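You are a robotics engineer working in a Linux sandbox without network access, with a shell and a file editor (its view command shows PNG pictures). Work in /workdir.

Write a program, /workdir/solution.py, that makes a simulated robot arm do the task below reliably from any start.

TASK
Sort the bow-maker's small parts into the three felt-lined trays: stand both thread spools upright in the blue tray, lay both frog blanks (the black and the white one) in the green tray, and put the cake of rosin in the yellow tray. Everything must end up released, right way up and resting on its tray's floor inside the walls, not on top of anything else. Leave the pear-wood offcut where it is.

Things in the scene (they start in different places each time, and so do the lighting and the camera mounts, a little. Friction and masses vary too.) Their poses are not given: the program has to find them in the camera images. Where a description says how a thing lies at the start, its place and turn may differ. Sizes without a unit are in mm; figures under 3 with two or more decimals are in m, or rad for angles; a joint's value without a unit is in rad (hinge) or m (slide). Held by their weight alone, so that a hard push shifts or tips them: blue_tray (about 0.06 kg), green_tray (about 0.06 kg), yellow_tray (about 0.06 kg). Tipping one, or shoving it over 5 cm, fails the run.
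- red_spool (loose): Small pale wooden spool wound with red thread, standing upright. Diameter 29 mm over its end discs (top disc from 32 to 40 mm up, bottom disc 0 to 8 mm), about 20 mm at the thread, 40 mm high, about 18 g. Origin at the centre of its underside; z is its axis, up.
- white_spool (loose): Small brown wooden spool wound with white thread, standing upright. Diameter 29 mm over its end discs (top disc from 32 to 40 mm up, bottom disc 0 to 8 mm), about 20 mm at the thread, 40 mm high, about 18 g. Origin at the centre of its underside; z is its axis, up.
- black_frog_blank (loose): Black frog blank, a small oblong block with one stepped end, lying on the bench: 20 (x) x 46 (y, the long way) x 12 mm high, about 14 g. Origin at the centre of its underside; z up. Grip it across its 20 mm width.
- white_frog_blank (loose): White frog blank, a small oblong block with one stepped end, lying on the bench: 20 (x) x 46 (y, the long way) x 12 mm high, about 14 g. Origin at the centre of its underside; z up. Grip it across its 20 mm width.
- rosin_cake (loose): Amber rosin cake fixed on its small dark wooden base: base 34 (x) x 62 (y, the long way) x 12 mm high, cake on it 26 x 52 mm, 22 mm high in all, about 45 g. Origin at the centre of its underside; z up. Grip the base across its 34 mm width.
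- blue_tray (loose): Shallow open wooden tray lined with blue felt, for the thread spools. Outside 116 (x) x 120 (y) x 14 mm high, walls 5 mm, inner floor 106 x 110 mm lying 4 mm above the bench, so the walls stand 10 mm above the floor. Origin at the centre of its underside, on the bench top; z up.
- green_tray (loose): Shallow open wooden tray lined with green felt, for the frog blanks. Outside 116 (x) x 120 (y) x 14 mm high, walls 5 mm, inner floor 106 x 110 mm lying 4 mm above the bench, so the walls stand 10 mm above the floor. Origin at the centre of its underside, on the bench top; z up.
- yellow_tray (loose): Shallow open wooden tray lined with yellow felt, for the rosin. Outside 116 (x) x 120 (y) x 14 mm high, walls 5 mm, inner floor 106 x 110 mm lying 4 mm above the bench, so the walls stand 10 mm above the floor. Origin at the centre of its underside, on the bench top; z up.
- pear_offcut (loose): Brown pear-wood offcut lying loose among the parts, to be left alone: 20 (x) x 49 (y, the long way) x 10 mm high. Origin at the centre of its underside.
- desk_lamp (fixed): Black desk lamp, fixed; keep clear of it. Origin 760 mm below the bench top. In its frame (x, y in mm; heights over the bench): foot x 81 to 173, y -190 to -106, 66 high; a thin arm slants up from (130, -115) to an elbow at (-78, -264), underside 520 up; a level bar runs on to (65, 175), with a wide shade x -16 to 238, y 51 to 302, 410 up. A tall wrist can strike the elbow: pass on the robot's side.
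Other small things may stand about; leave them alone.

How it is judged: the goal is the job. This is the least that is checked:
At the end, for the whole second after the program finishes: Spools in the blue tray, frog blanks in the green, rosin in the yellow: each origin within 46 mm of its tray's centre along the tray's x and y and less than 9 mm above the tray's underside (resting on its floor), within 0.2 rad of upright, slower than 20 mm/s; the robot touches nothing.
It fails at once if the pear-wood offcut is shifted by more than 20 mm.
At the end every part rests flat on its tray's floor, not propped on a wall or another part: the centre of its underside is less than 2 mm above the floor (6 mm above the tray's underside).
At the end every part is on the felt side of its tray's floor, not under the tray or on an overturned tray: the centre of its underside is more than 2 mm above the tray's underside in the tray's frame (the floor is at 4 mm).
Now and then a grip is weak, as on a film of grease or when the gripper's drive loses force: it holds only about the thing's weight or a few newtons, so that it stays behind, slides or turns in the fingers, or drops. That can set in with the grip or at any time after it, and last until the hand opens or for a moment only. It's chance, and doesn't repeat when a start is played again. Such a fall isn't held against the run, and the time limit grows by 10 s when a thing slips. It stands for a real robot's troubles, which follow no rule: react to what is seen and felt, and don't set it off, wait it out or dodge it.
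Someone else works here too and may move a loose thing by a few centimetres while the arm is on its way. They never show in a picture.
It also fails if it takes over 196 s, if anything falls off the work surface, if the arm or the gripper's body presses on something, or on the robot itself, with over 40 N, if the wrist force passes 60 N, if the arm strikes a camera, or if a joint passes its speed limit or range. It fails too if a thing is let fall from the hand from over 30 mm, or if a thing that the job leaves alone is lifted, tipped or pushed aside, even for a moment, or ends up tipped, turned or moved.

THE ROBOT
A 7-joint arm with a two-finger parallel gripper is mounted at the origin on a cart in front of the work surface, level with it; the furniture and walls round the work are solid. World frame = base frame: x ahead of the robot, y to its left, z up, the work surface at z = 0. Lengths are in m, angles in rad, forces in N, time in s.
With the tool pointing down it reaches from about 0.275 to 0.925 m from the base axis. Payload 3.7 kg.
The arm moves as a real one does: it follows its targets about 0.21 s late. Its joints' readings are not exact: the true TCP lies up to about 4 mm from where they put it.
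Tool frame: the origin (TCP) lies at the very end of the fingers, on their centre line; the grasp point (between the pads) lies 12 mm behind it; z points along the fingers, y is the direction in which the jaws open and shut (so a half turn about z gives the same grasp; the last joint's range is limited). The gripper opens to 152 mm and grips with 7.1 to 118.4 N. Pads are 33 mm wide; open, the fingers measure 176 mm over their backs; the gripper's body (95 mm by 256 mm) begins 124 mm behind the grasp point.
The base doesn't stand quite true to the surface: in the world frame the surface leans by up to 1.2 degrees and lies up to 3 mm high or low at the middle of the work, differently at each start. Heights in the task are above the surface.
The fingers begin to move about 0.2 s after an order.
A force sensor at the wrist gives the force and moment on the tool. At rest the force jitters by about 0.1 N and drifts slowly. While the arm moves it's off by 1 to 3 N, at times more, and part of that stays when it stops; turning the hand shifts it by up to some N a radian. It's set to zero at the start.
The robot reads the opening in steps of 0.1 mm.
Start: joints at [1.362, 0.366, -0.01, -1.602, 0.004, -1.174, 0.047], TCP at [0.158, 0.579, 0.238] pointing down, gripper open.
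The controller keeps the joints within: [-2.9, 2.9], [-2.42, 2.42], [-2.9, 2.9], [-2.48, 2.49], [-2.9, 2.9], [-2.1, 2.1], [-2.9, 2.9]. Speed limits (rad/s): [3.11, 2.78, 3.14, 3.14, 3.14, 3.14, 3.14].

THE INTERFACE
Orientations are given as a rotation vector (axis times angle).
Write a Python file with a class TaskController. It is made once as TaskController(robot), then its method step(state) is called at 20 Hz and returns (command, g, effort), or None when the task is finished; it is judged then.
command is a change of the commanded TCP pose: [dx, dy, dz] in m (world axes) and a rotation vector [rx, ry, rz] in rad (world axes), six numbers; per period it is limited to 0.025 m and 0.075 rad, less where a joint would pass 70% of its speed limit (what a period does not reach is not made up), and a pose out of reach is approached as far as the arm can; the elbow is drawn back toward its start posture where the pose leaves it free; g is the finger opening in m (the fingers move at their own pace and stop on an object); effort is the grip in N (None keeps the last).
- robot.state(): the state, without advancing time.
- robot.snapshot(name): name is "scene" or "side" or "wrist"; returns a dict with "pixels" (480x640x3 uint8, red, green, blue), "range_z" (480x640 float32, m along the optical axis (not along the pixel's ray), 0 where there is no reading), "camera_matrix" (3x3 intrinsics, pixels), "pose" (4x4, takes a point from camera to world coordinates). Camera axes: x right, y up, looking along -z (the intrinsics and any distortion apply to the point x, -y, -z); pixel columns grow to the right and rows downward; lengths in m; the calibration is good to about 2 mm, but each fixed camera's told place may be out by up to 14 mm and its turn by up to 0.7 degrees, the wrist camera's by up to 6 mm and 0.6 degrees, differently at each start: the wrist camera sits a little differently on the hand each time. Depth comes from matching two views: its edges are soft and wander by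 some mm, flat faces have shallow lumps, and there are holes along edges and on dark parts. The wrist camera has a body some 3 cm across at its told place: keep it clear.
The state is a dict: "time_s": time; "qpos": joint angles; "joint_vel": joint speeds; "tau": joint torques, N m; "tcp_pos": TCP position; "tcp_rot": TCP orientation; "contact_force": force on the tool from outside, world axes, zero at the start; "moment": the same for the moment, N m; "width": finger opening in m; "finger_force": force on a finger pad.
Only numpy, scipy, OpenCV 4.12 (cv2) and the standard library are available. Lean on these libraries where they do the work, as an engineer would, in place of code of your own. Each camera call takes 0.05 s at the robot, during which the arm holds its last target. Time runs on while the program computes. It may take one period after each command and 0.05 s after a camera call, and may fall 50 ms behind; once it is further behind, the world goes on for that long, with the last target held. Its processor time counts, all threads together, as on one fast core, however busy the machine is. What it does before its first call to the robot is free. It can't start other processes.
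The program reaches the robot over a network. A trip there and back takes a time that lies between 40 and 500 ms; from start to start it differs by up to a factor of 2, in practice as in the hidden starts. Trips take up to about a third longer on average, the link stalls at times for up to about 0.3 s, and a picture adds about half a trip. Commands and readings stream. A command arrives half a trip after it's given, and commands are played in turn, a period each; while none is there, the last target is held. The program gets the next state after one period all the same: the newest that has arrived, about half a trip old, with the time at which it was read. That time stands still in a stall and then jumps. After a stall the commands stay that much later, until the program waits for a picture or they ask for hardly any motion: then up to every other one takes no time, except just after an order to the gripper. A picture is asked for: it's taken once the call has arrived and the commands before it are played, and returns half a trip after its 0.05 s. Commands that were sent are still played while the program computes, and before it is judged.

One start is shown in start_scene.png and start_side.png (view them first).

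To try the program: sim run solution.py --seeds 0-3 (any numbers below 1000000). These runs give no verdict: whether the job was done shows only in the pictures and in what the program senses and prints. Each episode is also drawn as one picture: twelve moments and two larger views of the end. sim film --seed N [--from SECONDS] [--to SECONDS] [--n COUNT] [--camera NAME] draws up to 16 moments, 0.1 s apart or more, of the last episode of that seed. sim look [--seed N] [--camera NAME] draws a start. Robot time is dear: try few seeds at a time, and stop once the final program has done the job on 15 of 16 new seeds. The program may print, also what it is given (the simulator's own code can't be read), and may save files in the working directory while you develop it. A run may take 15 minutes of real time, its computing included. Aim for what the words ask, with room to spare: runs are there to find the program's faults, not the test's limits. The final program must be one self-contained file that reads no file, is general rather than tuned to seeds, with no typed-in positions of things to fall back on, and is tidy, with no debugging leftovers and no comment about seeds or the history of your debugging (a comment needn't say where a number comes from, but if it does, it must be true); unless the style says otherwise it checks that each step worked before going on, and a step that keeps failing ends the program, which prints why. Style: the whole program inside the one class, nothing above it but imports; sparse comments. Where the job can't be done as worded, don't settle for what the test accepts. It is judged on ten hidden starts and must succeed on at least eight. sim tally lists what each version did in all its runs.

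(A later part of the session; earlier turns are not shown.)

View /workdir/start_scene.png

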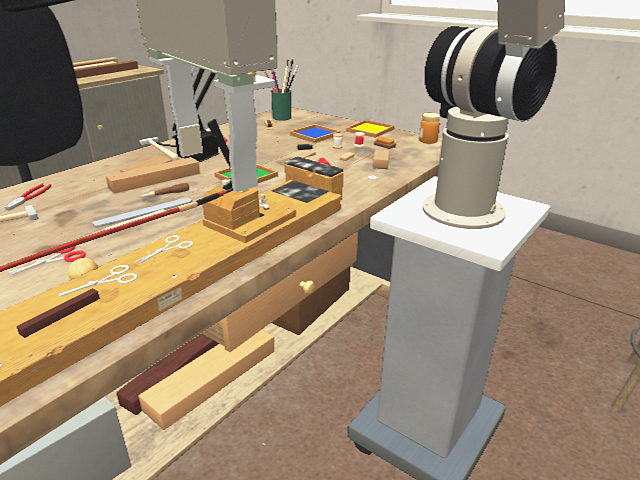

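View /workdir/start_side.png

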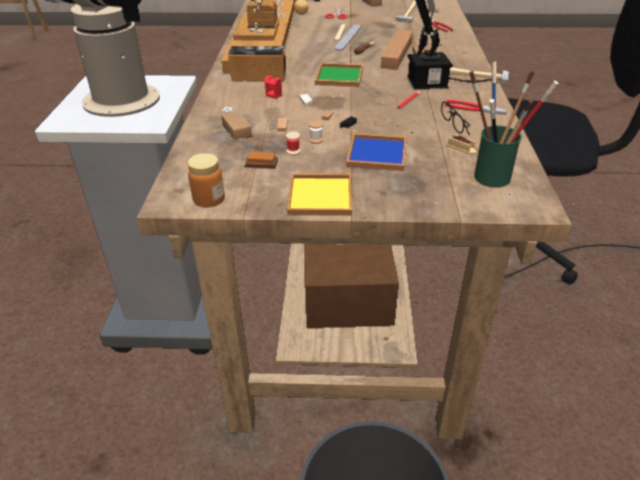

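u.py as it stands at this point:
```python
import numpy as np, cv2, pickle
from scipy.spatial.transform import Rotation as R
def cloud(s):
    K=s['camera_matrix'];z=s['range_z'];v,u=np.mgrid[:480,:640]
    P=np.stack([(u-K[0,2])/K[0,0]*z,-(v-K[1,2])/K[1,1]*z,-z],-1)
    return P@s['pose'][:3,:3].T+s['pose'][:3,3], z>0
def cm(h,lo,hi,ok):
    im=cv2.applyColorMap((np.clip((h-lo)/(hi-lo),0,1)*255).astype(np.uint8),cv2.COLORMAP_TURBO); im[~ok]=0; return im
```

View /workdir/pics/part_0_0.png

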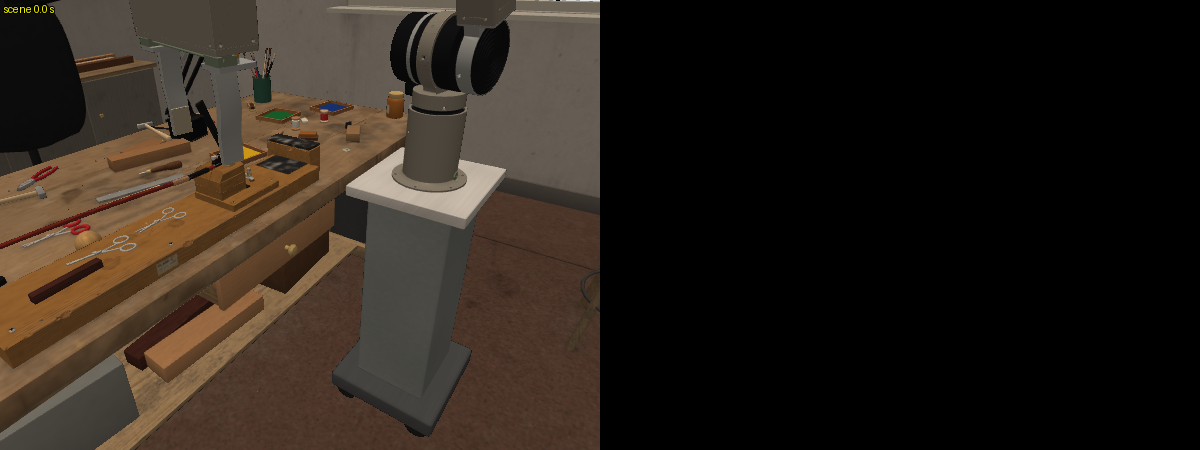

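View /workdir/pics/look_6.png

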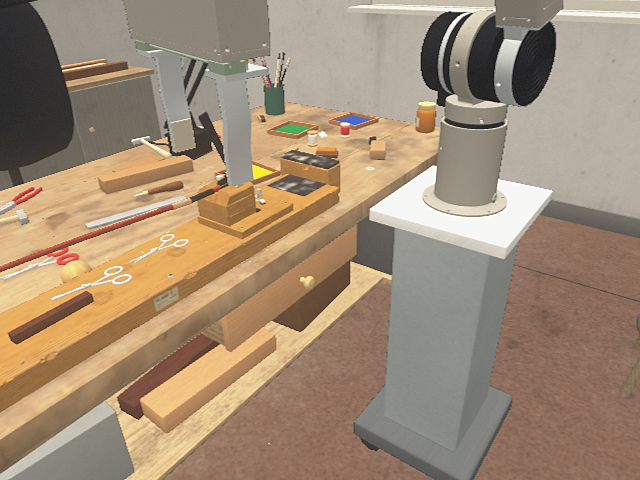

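```bash
cd /workdir; cat > base.txt <<'E'
import numpy as np, pickle
from scipy.spatial.transform import Rotation as R
class TaskController:
    def __init__(s, robot):
        s.r=robot; s.gen=None; s.log=[]; s.shots={}; s.g=.15; s.e=20
    def step(s, st):
        s.st=st
        if s.gen is None:
            s.p=st['tcp_pos'].copy(); s.R=R.from_rotvec(st['tcp_rot']); s.gen=s.run()
        c=next(s.gen,None)
        s.log.append((st,s.p.copy(),s.R.as_rotvec(),s.g))
        if c is None:
            import time
            pickle.dump((s.log,s.shots),open('d/%s_%d.pkl'%(s.name,time.time()*1000%1e8),'wb')); return None
        return c,s.g,s.e
    def down(s,yaw,tilt=0): return R.from_euler('z',yaw)*R.from_euler('y',-tilt)*R.from_euler('x',np.pi)
    def move(s,p,Q,v=.3,w=.9):
        p=np.array(p,float);d=p-s.p;rv=(Q*s.R.inv()).as_rotvec()
        n=int(max(np.linalg.norm(d)/v,np.linalg.norm(rv)/w,.2)*1.5*20)+1
        f=np.diff((1-np.cos(np.linspace(0,np.pi,n+1)))/2)
        for k in f:
            s.p=s.p+d*k;s.R=R.from_rotvec(rv*k)*s.R
            yield np.r_[d*k,rv*k]
    def wait(s,t):
        for i in range(int(t*20)): yield np.zeros(6)
    def shot(s,n,*cams):
        yield from s.wait(.6)
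        for c in cams or ('wrist',): s.shots[n+'_'+c]=dict(s.r.snapshot(c),st=s.r.state())
        print(n,s.st['time_s'],s.p.round(4),(s.st['tcp_pos']-s.p).round(4),s.st['qpos'].round(2),s.st['contact_force'].round(1))
E
cp base.txt p1.py; cat >> p1.py <<'E'
    name='p1'
    def run(s):
        yield from s.move([-.15,.5,.24],s.down(1.8))
        yield from s.move([-.15,.5,-.12],s.down(1.8))
        yield from s.shot('low','scene')
        yield from s.move([-.15,.5,.24],s.down(1.8))
        yield from s.move([.2,.42,.24],s.down(1.0))
        yield from s.move([.40,.30,.36],s.down(-.6,1.35))
        yield from s.shot('lamp','wrist','scene')
        yield from s.move([.36,.22,.22],s.down(0))
        yield from s.shot('a','wrist','scene','side')
        yield from s.move([.38,0,.2],s.down(0))
        yield from s.shot('b','wrist','scene','side')
        yield from s.move([.38,-.22,.2],s.down(0))
        yield from s.shot('c','wrist','scene','side')
        s.g=.06
        yield from s.move([.42,-.2,.09],s.down(0))
        yield from s.shot('d','wrist','side')
        yield from s.move([.42,-.1,.09],s.down(1.2))
        yield from s.shot('e','wrist','side')
        s.g=0
        yield from s.move([.40,-.05,.09],s.down(-1.2))
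        yield from s.shot('f','wrist','side')
E
sim run p1.py --seeds 0; ls d pics
```

```text
seed 0: ran (32.85 s, 0.07 s of it while the program computed)
  peaks (forces smoothed over 0.04 s; joint_speed as a share of its limit): {'wrist_N': 2.51, 'joint_speed': 0.5}
  printed:
    low 3.9833 [-0.15  0.5  -0.12] [ 0.0014 -0.0028  0.001 ] [ 1.92  0.75  0.   -2.06 -0.01 -0.33  0.13] [-0.5  0.1  0.2]
    lamp 11.8417 [0.4  0.3  0.36] [0.0005 0.0011 0.0012] [ 1.78  0.6  -0.44 -2.01 -0.95 -1.44  2.51] [-0.1 -0.6  0.5]
    a 15.4 [0.36 0.22 0.22] [-0.0004  0.0011  0.001 ] [ 0.97  0.15 -0.38 -1.96  0.07 -1.04  0.56] [ 0.4 -0.7  0.2]
    b 17.8917 [0.38 0.   0.2 ] [-0.0002 -0.0007  0.0018] [ 0.5   0.11 -0.44 -2.06  0.05 -0.98  0.04] [ 0.6  0.1 -0. ]
    c 20.4583 [ 0.38 -0.22  0.2 ] [0.0004 0.0018 0.0006] [-0.1   0.21 -0.41 -1.95  0.1  -1.   -0.55] [ 0.4 -0.4 -0. ]
    d 22.4167 [ 0.42 -0.2   0.09] [0.0004 0.0003 0.0026] [-0.17  0.37 -0.26 -2.04  0.14 -0.75 -0.52] [ 0.3 -0.4  0.1]
    e 25.5583 [ 0.42 -0.1   0.09] [-0.001   0.0001  0.0006] [-0.17  0.27  0.01 -2.17 -0.01 -0.7  -1.36] [ 0.2 -0.7  0. ]
    f 30.725 [ 0.4  -0.05  0.09] [ 0.0013  0.0021 -0.0002] [ 0.29  0.33 -0.4  -2.14  0.19 -0.7   0.96] [-0.1 -0.9  0. ]
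seed 0 drawn, picture: /workdir/pics/film_2_0.png
1 run
d:
p1_16155053.pkl
start.pkl

pics:
film_2_0.png
look_1.png
look_2.png
look_3.png
look_4.png
look_5.png
look_6.png
part_0_0.png
```

```bash
cd /workdir; cat > a1.py <<'E'
from u import *
import glob
from scipy.optimize import least_squares
np.set_printoptions(precision=4,suppress=True,linewidth=150)
log,S=pickle.load(open(glob.glob('d/p1_*')[0],'rb'))
q=np.array([l[0]['qpos'] for l in log]);p=np.array([l[0]['tcp_pos'] for l in log]);rr=R.from_rotvec([l[0]['tcp_rot'] for l in log])
import itertools
best=[]
for sg in itertools.product([1,-1],repeat=4):
    s=[1,1,sg[0],-1,sg[1],-1,sg[2]]
    Rs=[];C=R.identity(len(q))
    for i,a in enumerate('zyzyzyz'): C=C*R.from_euler(a,s[i]*q[:,i]);Rs.append(C.as_matrix())
    E=C.inv()*rr;best.append(((E*E.mean().inv()).magnitude().max(),s,Rs,E.mean().as_rotvec()))
e,s,Rs,E=min(best,key=lambda b:b[0]);print(e,s,E)
I=np.tile(np.eye(3),(len(q),1,1))
cols=[I[...,2],Rs[0][...,0],Rs[1][...,1],Rs[2][...,2],Rs[2][...,0],Rs[3][...,1],Rs[4][...,2],Rs[4][...,0],Rs[5][...,1],Rs[6][...,2],Rs[5][...,0]]
A=np.stack(cols,-1).reshape(-1,len(cols));x=np.linalg.lstsq(A,p.ravel(),rcond=None)[0];print(x,np.abs(A@x-p.ravel()).max())
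ims=[S[k]['pixels'][...,::-1] for k in ['low_scene','lamp_wrist','lamp_scene','a_wrist','b_wrist','c_wrist','d_wrist','e_wrist','f_wrist']]
cv2.imwrite('m.png',np.vstack([np.hstack(ims[i:i+3]) for i in (0,3,6)]))
ims=[]
for k in ['a_wrist','b_wrist','c_wrist','d_wrist','e_wrist','f_wrist']:
    P,ok=cloud(S[k]);ims.append(cm(P[...,2],-.01,.05,ok))
cv2.imwrite('m2.png',np.vstack([np.hstack(ims[i:i+3]) for i in (0,3)]))
E
python3 a1.py
```

View /workdir/m.png

View /workdir/m2.png

```text
1.2196146033577469e-15 [1, 1, 1, -1, 1, -1, 1] [-0.      0.      3.1416]
[ 0.3034 -0.      0.09    0.5506  0.     -0.0698  0.4371 -0.     -0.0504  0.4102 -0.    ] 3.2751579226442118e-15
```

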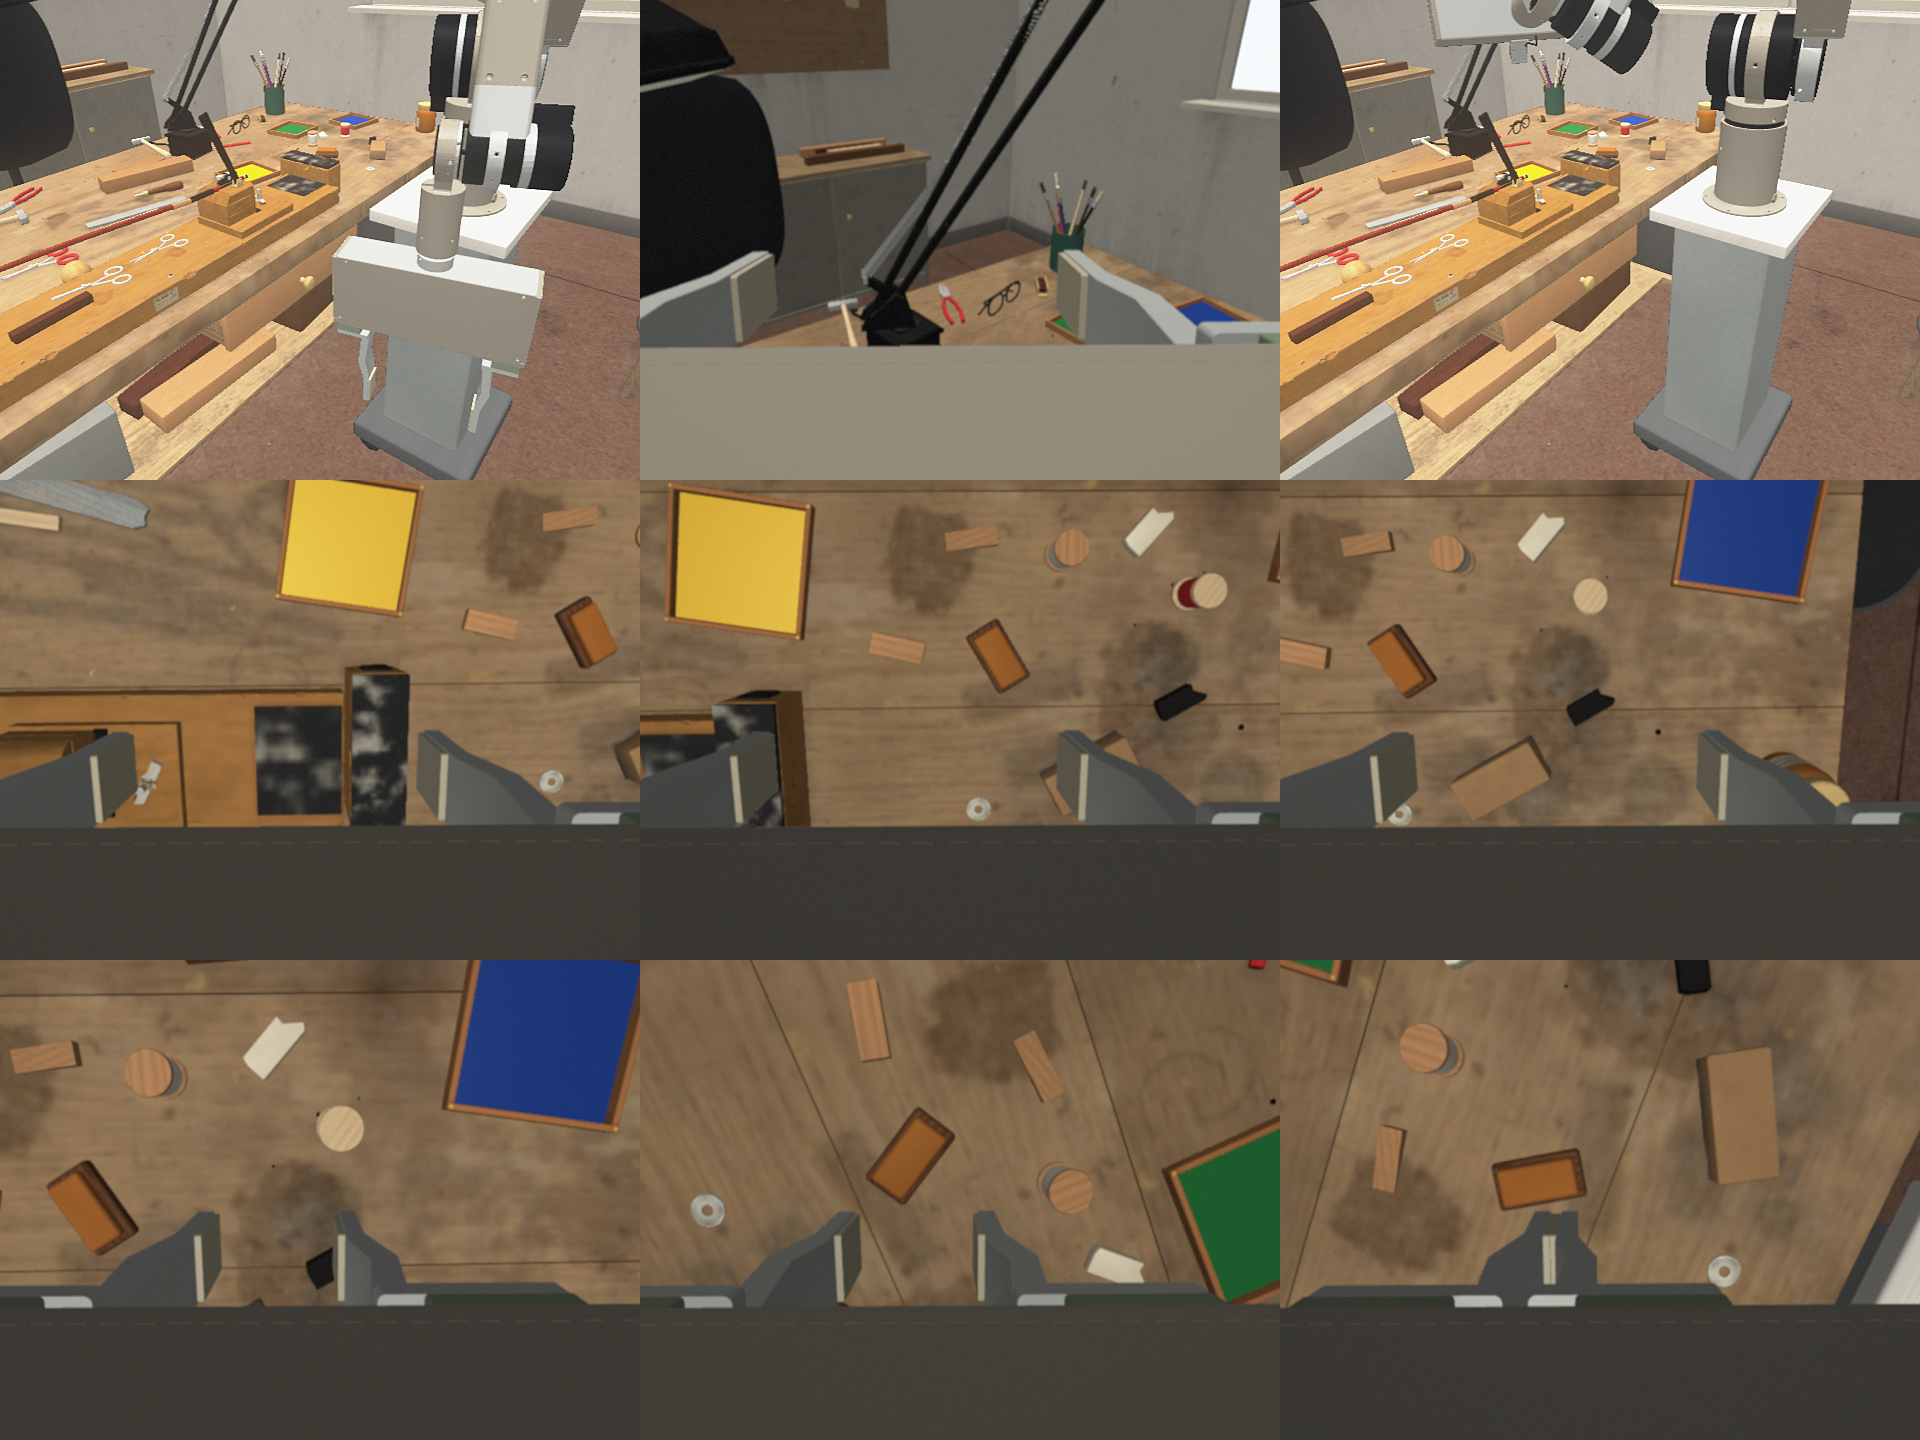

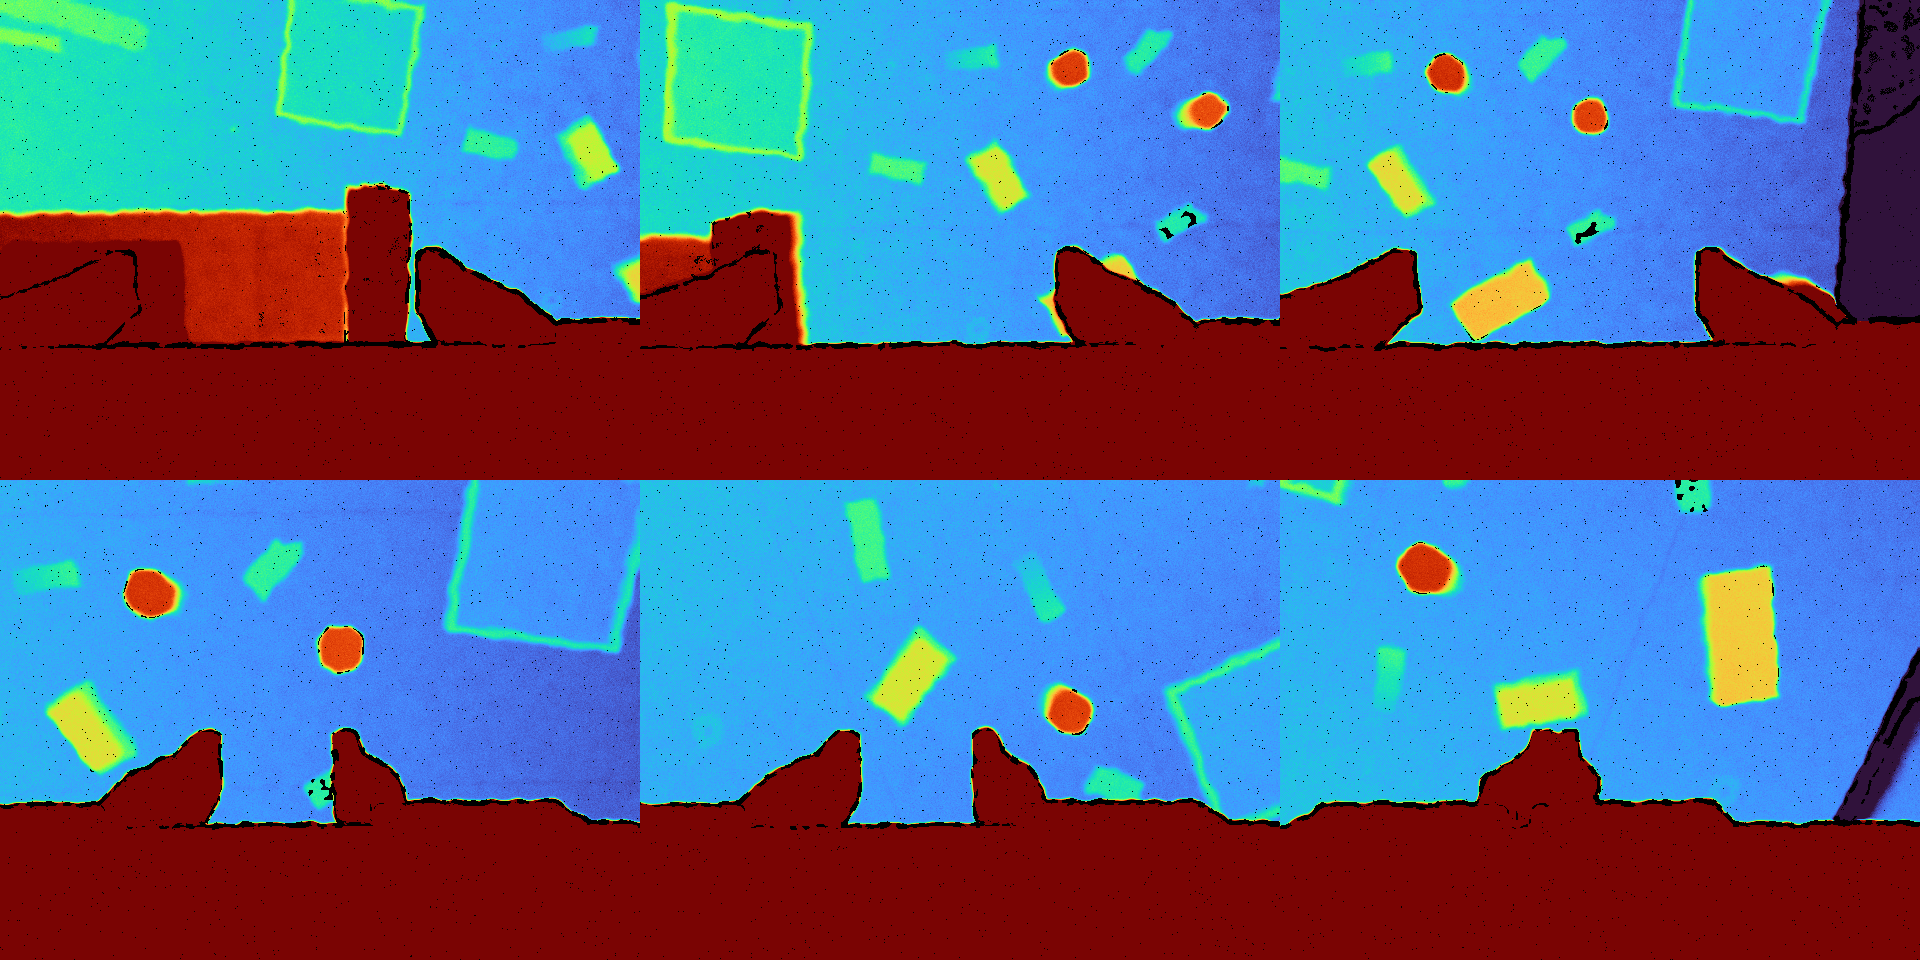

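```bash
cd /workdir; cat >> u.py <<'E'
np.set_printoptions(precision=4,suppress=True,linewidth=170)
def fk(q):
    s=[1,1,1,-1,1,-1,1];off=[(0,0,.3034),(0,0,0),(0,.09,0),(0,0,.5506),(0,-.0698,0),(0,0,.4371),(0,-.0504,0)]
    p=np.zeros(3);M=np.eye(3);F=[]
    for i,a in enumerate('zyzyzyz'):
        p=p+M@off[i];M=M@R.from_euler(a,s[i]*q[i]).as_matrix();F.append((p,M))
    return F
def scat(Q,C,lim,ax,sc=1500):
    (a0,a1),(b0,b1)=lim;im=np.full((int((b1-b0)*sc),int((a1-a0)*sc),3),(200,230,255),np.uint8)
    for t in np.arange(-1,1,.05):
        x=int((t-a0)*sc);y=int((b1-t)*sc)
        cv2.line(im,(x,0),(x,5000),(255,150,150));cv2.line(im,(0,y),(5000,y),(255,150,150))
        cv2.putText(im,'%.2f'%t,(x,12),0,.4,(0,0,255));cv2.putText(im,'%.2f'%t,(0,y),0,.4,(0,0,255))
    for q,c in zip(Q,C): cv2.circle(im,(int((q[ax[0]]-a0)*sc),int((b1-q[ax[1]])*sc)),1,tuple(int(v) for v in c[::-1]),-1)
    return im
E
cat > a2.py <<'E'
from u import *
import glob
log,S=pickle.load(open(glob.glob('d/p1_*')[0],'rb'))
s=S['low_scene'];P,ok=cloud(s);F=fk(s['st']['qpos']);print(F[6][0]+F[6][1][:,2]*.4102,s['st']['tcp_pos'])
p,M=F[5];M=F[4][1]
Q=(P[ok]-p)@M;C=s['pixels'][ok];m=(np.abs(Q[:,:2])<.2).all(1)&(np.abs(Q[:,2])<.45)
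a=scat(Q[m],C[m],((-.2,.2),(-.3,.45)),(1,2),1200);b=scat(Q[m],C[m],((-.2,.2),(-.3,.45)),(0,2),1200)
Q=(P[ok]-s['st']['tcp_pos'])@R.from_rotvec(s['st']['tcp_rot']).as_matrix()*[1,1,-1];m=(np.abs(Q[:,:2])<.2).all(1)&(Q[:,2]>-.02)
c=scat(Q[m],C[m],((-.2,.2),(-.05,.7)),(1,2),1200)[:a.shape[0]]
h=min(a.shape[0],c.shape[0]);cv2.imwrite('m.png',np.hstack([a[:h],b[:h],c[:h]]))
Qs=[];Cs=[]
for k in ['lamp_wrist','low_scene','a_side','c_side']:
    P,ok=cloud(S[k]);m=ok&(P[...,0]>.5)&(P[...,0]<.95)&(P[...,1]>-.1)&(P[...,1]<.6)&(P[...,2]>.02)&(S[k]['pixels'].max(-1)<60)
    Qs.append(P[m]);Cs.append(np.tile({'lamp_wrist':(255,0,0),'low_scene':(0,160,0)}.get(k,(0,0,255)),(m.sum(),1)))
Q=np.vstack(Qs);C=np.vstack(Cs)
o=[scat(Q,C,((.45,.95),(-.1,.6)),(0,1),1200),scat(Q,C,((.45,.95),(-.1,.6)),(0,2),1200),scat(Q,C,((-.1,.5),(-.1,.6)),(1,2),1200)]
cv2.imwrite('m2.png',np.hstack(o))
E
python3 a2.py
```

View /workdir/m.png

View /workdir/m2.png

```text
[-0.1495  0.4996 -0.1193] [-0.1495  0.4996 -0.1193]
```

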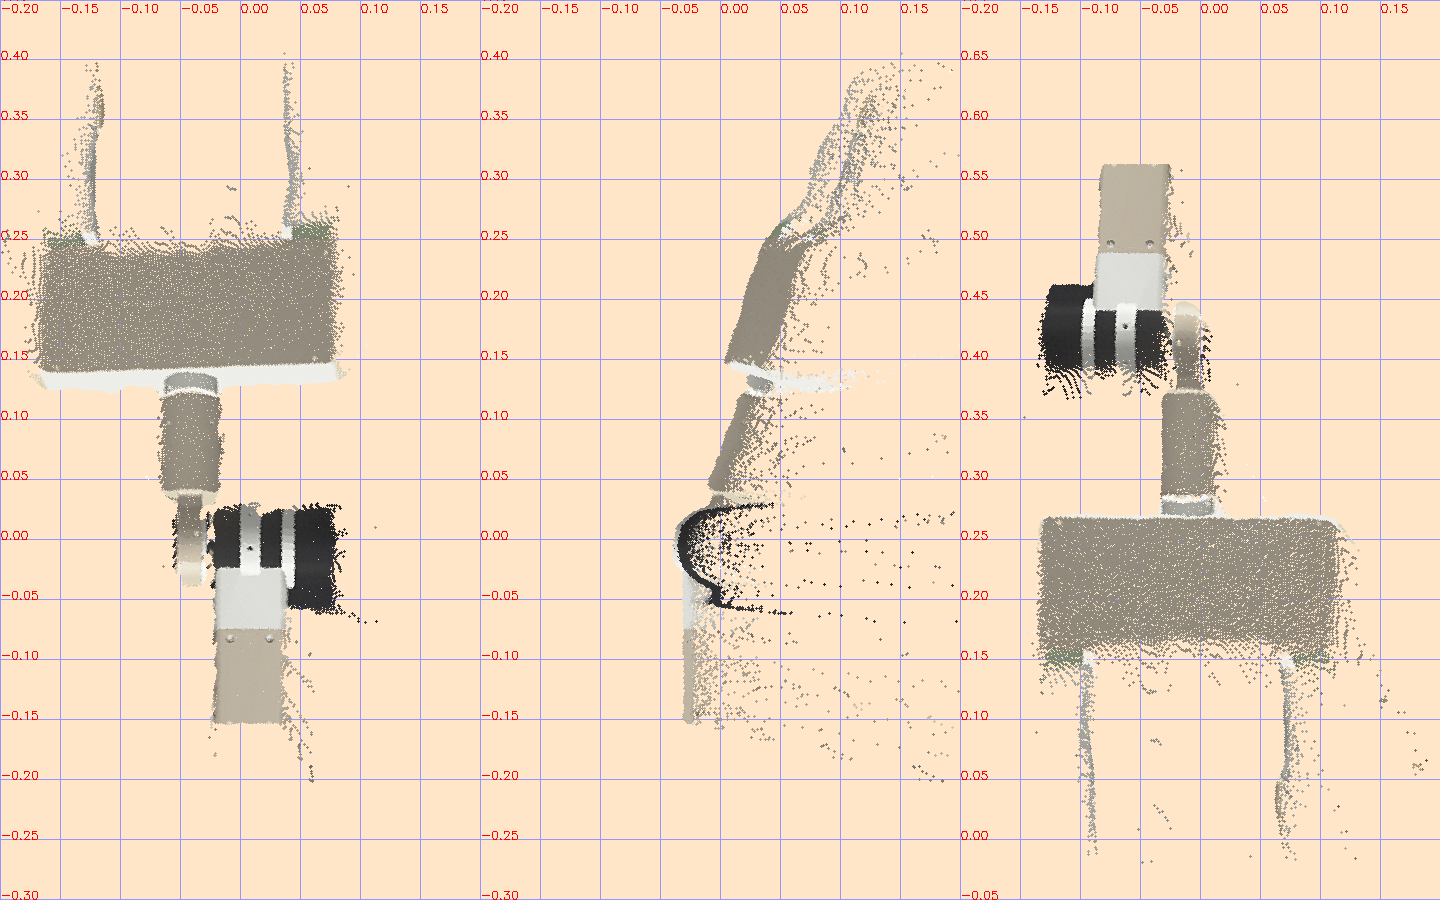

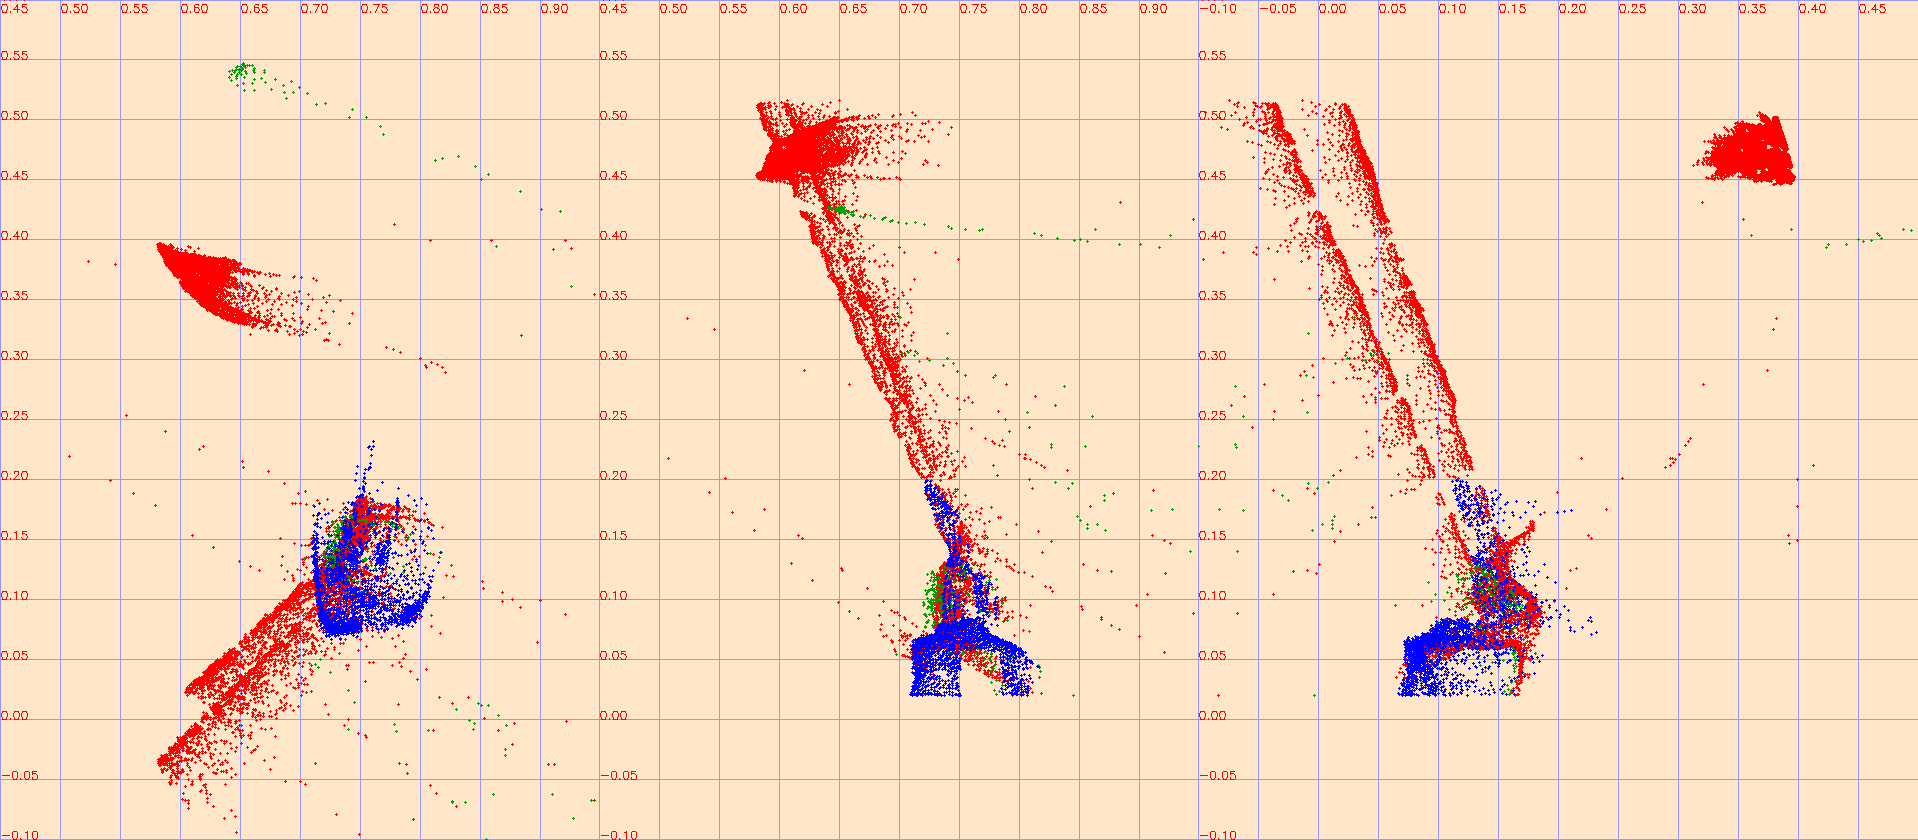

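```bash
cd /workdir; cp base.txt p2.py; cat >> p2.py <<'E'
    name='p2'
    def run(s):
        s.g=.152
        for c in ('side','scene','wrist'): s.shots['0_'+c]=dict(s.r.snapshot(c),st=s.r.state())
        yield from s.move([.30,.30,.26],s.down(.6),v=.45)
        yield from s.move([.43,.08,.27],s.down(0,.4),v=.4)
        yield from s.shot('a')
        yield from s.move([.40,-.22,.27],s.down(0,.3),v=.4)
        yield from s.shot('b')
        yield from s.move([.39,-.10,.2],s.down(0),v=.4)
        yield from s.shot('c')
E
sim run p2.py --seeds 1-8 | grep -v picture
cp base.txt p3.py; cat >> p3.py <<'E'
    name='p3'
    def run(s):
        yield from s.move([.30,.30,.3],s.down(.3))
        yield from s.move([.38,.25,.5],s.down(-.7,1.65))
        yield from s.shot('l1')
        yield from s.move([.35,.1,.35],s.down(0,.3))
        yield from s.move([.38,-.25,.35],s.down(0,.3))
        yield from s.move([.42,-.28,.5],s.down(.9,1.65))
        yield from s.shot('l2')
E
sim run p3.py --seeds 0; ls d
```

```text
seed 1: ran (8.9 s, 0.06 s of it while the program computed)
  peaks (forces smoothed over 0.04 s; joint_speed as a share of its limit): {'wrist_N': 40.65, 'joint_speed': 0.65}
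  printed:
    a 3.8 [0.43 0.08 0.27] [ 0.0003 -0.0003  0.0006] [ 0.84 -0.17 -0.36 -2.22 -0.35 -0.75  0.69] [-0.4  0.3 -0.3]
    b 5.8333 [ 0.4  -0.22  0.27] [-0.0004  0.0041 -0.0023] [ 0.29  0.08 -0.85 -1.96  0.29 -0.89 -0.7 ] [ 0.   0.6 -0.2]
    c 7.25 [ 0.39 -0.1   0.2 ] [0.002  0.0019 0.0028] [ 0.3   0.17 -0.52 -2.    0.11 -0.99 -0.27] [-0.5  0.1 -0.1]
seed 2: ran (8.62 s, 0.11 s of it while the program computed)
  peaks (forces smoothed over 0.04 s; joint_speed as a share of its limit): {'wrist_N': 49.16, 'joint_speed': 0.65}
  printed:
    a 3.6 [0.43 0.08 0.27] [ 0.0004 -0.0003  0.0007] [ 0.84 -0.17 -0.36 -2.22 -0.35 -0.75  0.69] [-0.2 -0.2  0.2]
    b 5.575 [ 0.4  -0.22  0.27] [-0.0002  0.004  -0.0021] [ 0.29  0.08 -0.85 -1.96  0.28 -0.89 -0.7 ] [-0.2  0.3  0. ]
    c 6.95 [ 0.39 -0.1   0.2 ] [0.0017 0.0021 0.0022] [ 0.3   0.17 -0.51 -2.    0.1  -0.99 -0.27] [-0. -0.  0.]
seed 3: ran (8.95 s, 0.15 s of it while the program computed)
  peaks (forces smoothed over 0.04 s; joint_speed as a share of its limit): {'wrist_N': 57.95, 'joint_speed': 0.65}; upsets: ['red_spool was moved 25 mm at 5.1 s']
  printed:
    a 3.7667 [0.43 0.08 0.27] [ 0.0002 -0.0003  0.0006] [ 0.84 -0.17 -0.37 -2.22 -0.35 -0.75  0.69] [-0.   0.  -0.1]
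    b 5.7917 [ 0.4  -0.22  0.27] [-0.0007  0.0041 -0.0025] [ 0.29  0.08 -0.86 -1.96  0.29 -0.89 -0.7 ] [ 0.6  0.6 -0.4]
    c 7.2167 [ 0.39 -0.1   0.2 ] [0.002  0.0019 0.0027] [ 0.3   0.17 -0.52 -2.    0.1  -0.99 -0.27] [ 0.1 -0.2 -0.4]
seed 4: ran (9.09 s, 0.09 s of it while the program computed)
  peaks (forces smoothed over 0.04 s; joint_speed as a share of its limit): {'wrist_N': 41.54, 'joint_speed': 0.65}
  printed:
    a 3.8333 [0.43 0.08 0.27] [ 0.0003 -0.0003  0.0006] [ 0.84 -0.16 -0.37 -2.22 -0.35 -0.75  0.69] [ 0.   0.7 -0.1]
    b 6.0083 [ 0.4  -0.22  0.27] [-0.0008  0.0041 -0.0025] [ 0.3   0.08 -0.86 -1.96  0.29 -0.89 -0.7 ] [ 0.8  1.1 -0.4]
    c 7.4417 [ 0.39 -0.1   0.2 ] [0.0021 0.0018 0.003 ] [ 0.31  0.17 -0.52 -2.    0.11 -0.99 -0.27] [-0.1  0.6 -0.3]
seed 5: ran (9.52 s, 0.05 s of it while the program computed)
  peaks (forces smoothed over 0.04 s; joint_speed as a share of its limit): {'wrist_N': 48.51, 'joint_speed': 0.65}
  printed:
    a 3.9917 [0.43 0.08 0.27] [-0.0002 -0.0004  0.0003] [ 0.85 -0.16 -0.37 -2.22 -0.35 -0.75  0.69] [0.  0.1 0.2]
    b 6.2417 [ 0.4  -0.22  0.27] [-0.0022  0.0032 -0.0028] [ 0.31  0.08 -0.87 -1.96  0.29 -0.89 -0.7 ] [-0.1 -0.  -0.5]
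    c 7.75 [ 0.39 -0.1   0.2 ] [0.0026 0.0009 0.004 ] [ 0.31  0.17 -0.53 -2.    0.11 -0.99 -0.27] [ 0.4  0.5 -0.3]
seed 6: ran (8.63 s, 0.05 s of it while the program computed)
  peaks (forces smoothed over 0.04 s; joint_speed as a share of its limit): {'wrist_N': 41.6, 'joint_speed': 0.64}
  printed:
    a 3.6667 [0.43 0.08 0.27] [ 0.0004 -0.0002  0.0007] [ 0.84 -0.17 -0.36 -2.22 -0.35 -0.75  0.69] [-0.1 -0.3  0. ]
    b 5.6583 [ 0.4  -0.22  0.27] [-0.0004  0.004  -0.0022] [ 0.29  0.08 -0.85 -1.96  0.29 -0.89 -0.7 ] [ 0.6 -0.   0.3]
    c 7.0417 [ 0.39 -0.1   0.2 ] [0.0019 0.002  0.0024] [ 0.3   0.17 -0.52 -2.    0.1  -0.99 -0.27] [-0.1 -0.2  0.3]
seed 7: ran (8.67 s)
  peaks (forces smoothed over 0.04 s; joint_speed as a share of its limit): {'wrist_N': 54.6, 'joint_speed': 0.65}
  printed:
    a 3.6583 [0.43 0.08 0.27] [ 0.0003 -0.0003  0.0006] [ 0.84 -0.17 -0.36 -2.22 -0.35 -0.75  0.69] [-0.3 -0.1 -0.1]
    b 5.6583 [ 0.4  -0.22  0.27] [-0.0006  0.0041 -0.0024] [ 0.29  0.08 -0.85 -1.96  0.29 -0.89 -0.7 ] [ 0.2  0.1 -0.5]
    c 7.0667 [ 0.39 -0.1   0.2 ] [0.002  0.002  0.0026] [ 0.3   0.17 -0.52 -2.    0.1  -0.99 -0.27] [-0.3 -0.2  0.2]
seed 8: ran (9.66 s, 0.07 s of it while the program computed)
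  peaks (forces smoothed over 0.04 s; joint_speed as a share of its limit): {'wrist_N': 45.69, 'joint_speed': 0.65}
  printed:
    a 4.05 [0.43 0.08 0.27] [-0.0021 -0.0009  0.0001] [ 0.87 -0.16 -0.39 -2.21 -0.35 -0.75  0.69] [-0.1 -0.2 -0.1]
    b 6.3583 [ 0.4  -0.22  0.27] [-0.0022  0.0032 -0.0028] [ 0.31  0.08 -0.87 -1.96  0.29 -0.89 -0.7 ] [ 0.2  1.1 -0.7]
    c 7.8833 [ 0.39 -0.1   0.2 ] [0.0024 0.0013 0.0037] [ 0.31  0.17 -0.53 -2.    0.11 -0.99 -0.27] [0.1 1.  0. ]
8 run
seed 0: ran (14.87 s)
  peaks (forces smoothed over 0.04 s; joint_speed as a share of its limit): {'wrist_N': 31.62, 'joint_speed': 0.37}
  printed:
    l1 5.3833 [0.38 0.25 0.5 ] [-0.0005  0.0002  0.0033] [ 1.59  0.47 -0.19 -2.07 -1.11 -1.88  2.57] [-0.  -0.4  0.5]
    l2 13.1917 [ 0.42 -0.28  0.5 ] [-0.0002 -0.0007  0.0003] [ 1.24 -1.46 -1.07 -1.62  0.   -1.13 -1.06] [-0.2 -0.6  0.3]
seed 0 drawn, picture: /workdir/pics/film_11_0.png
1 run
p1_16155053.pkl
p2_16309524.pkl
p2_16309700.pkl
p2_16310380.pkl
p2_16312106.pkl
p2_16335586.pkl
p2_16335788.pkl
p2_16338098.pkl
p2_16343139.pkl
p3_16373536.pkl
start.pkl
```

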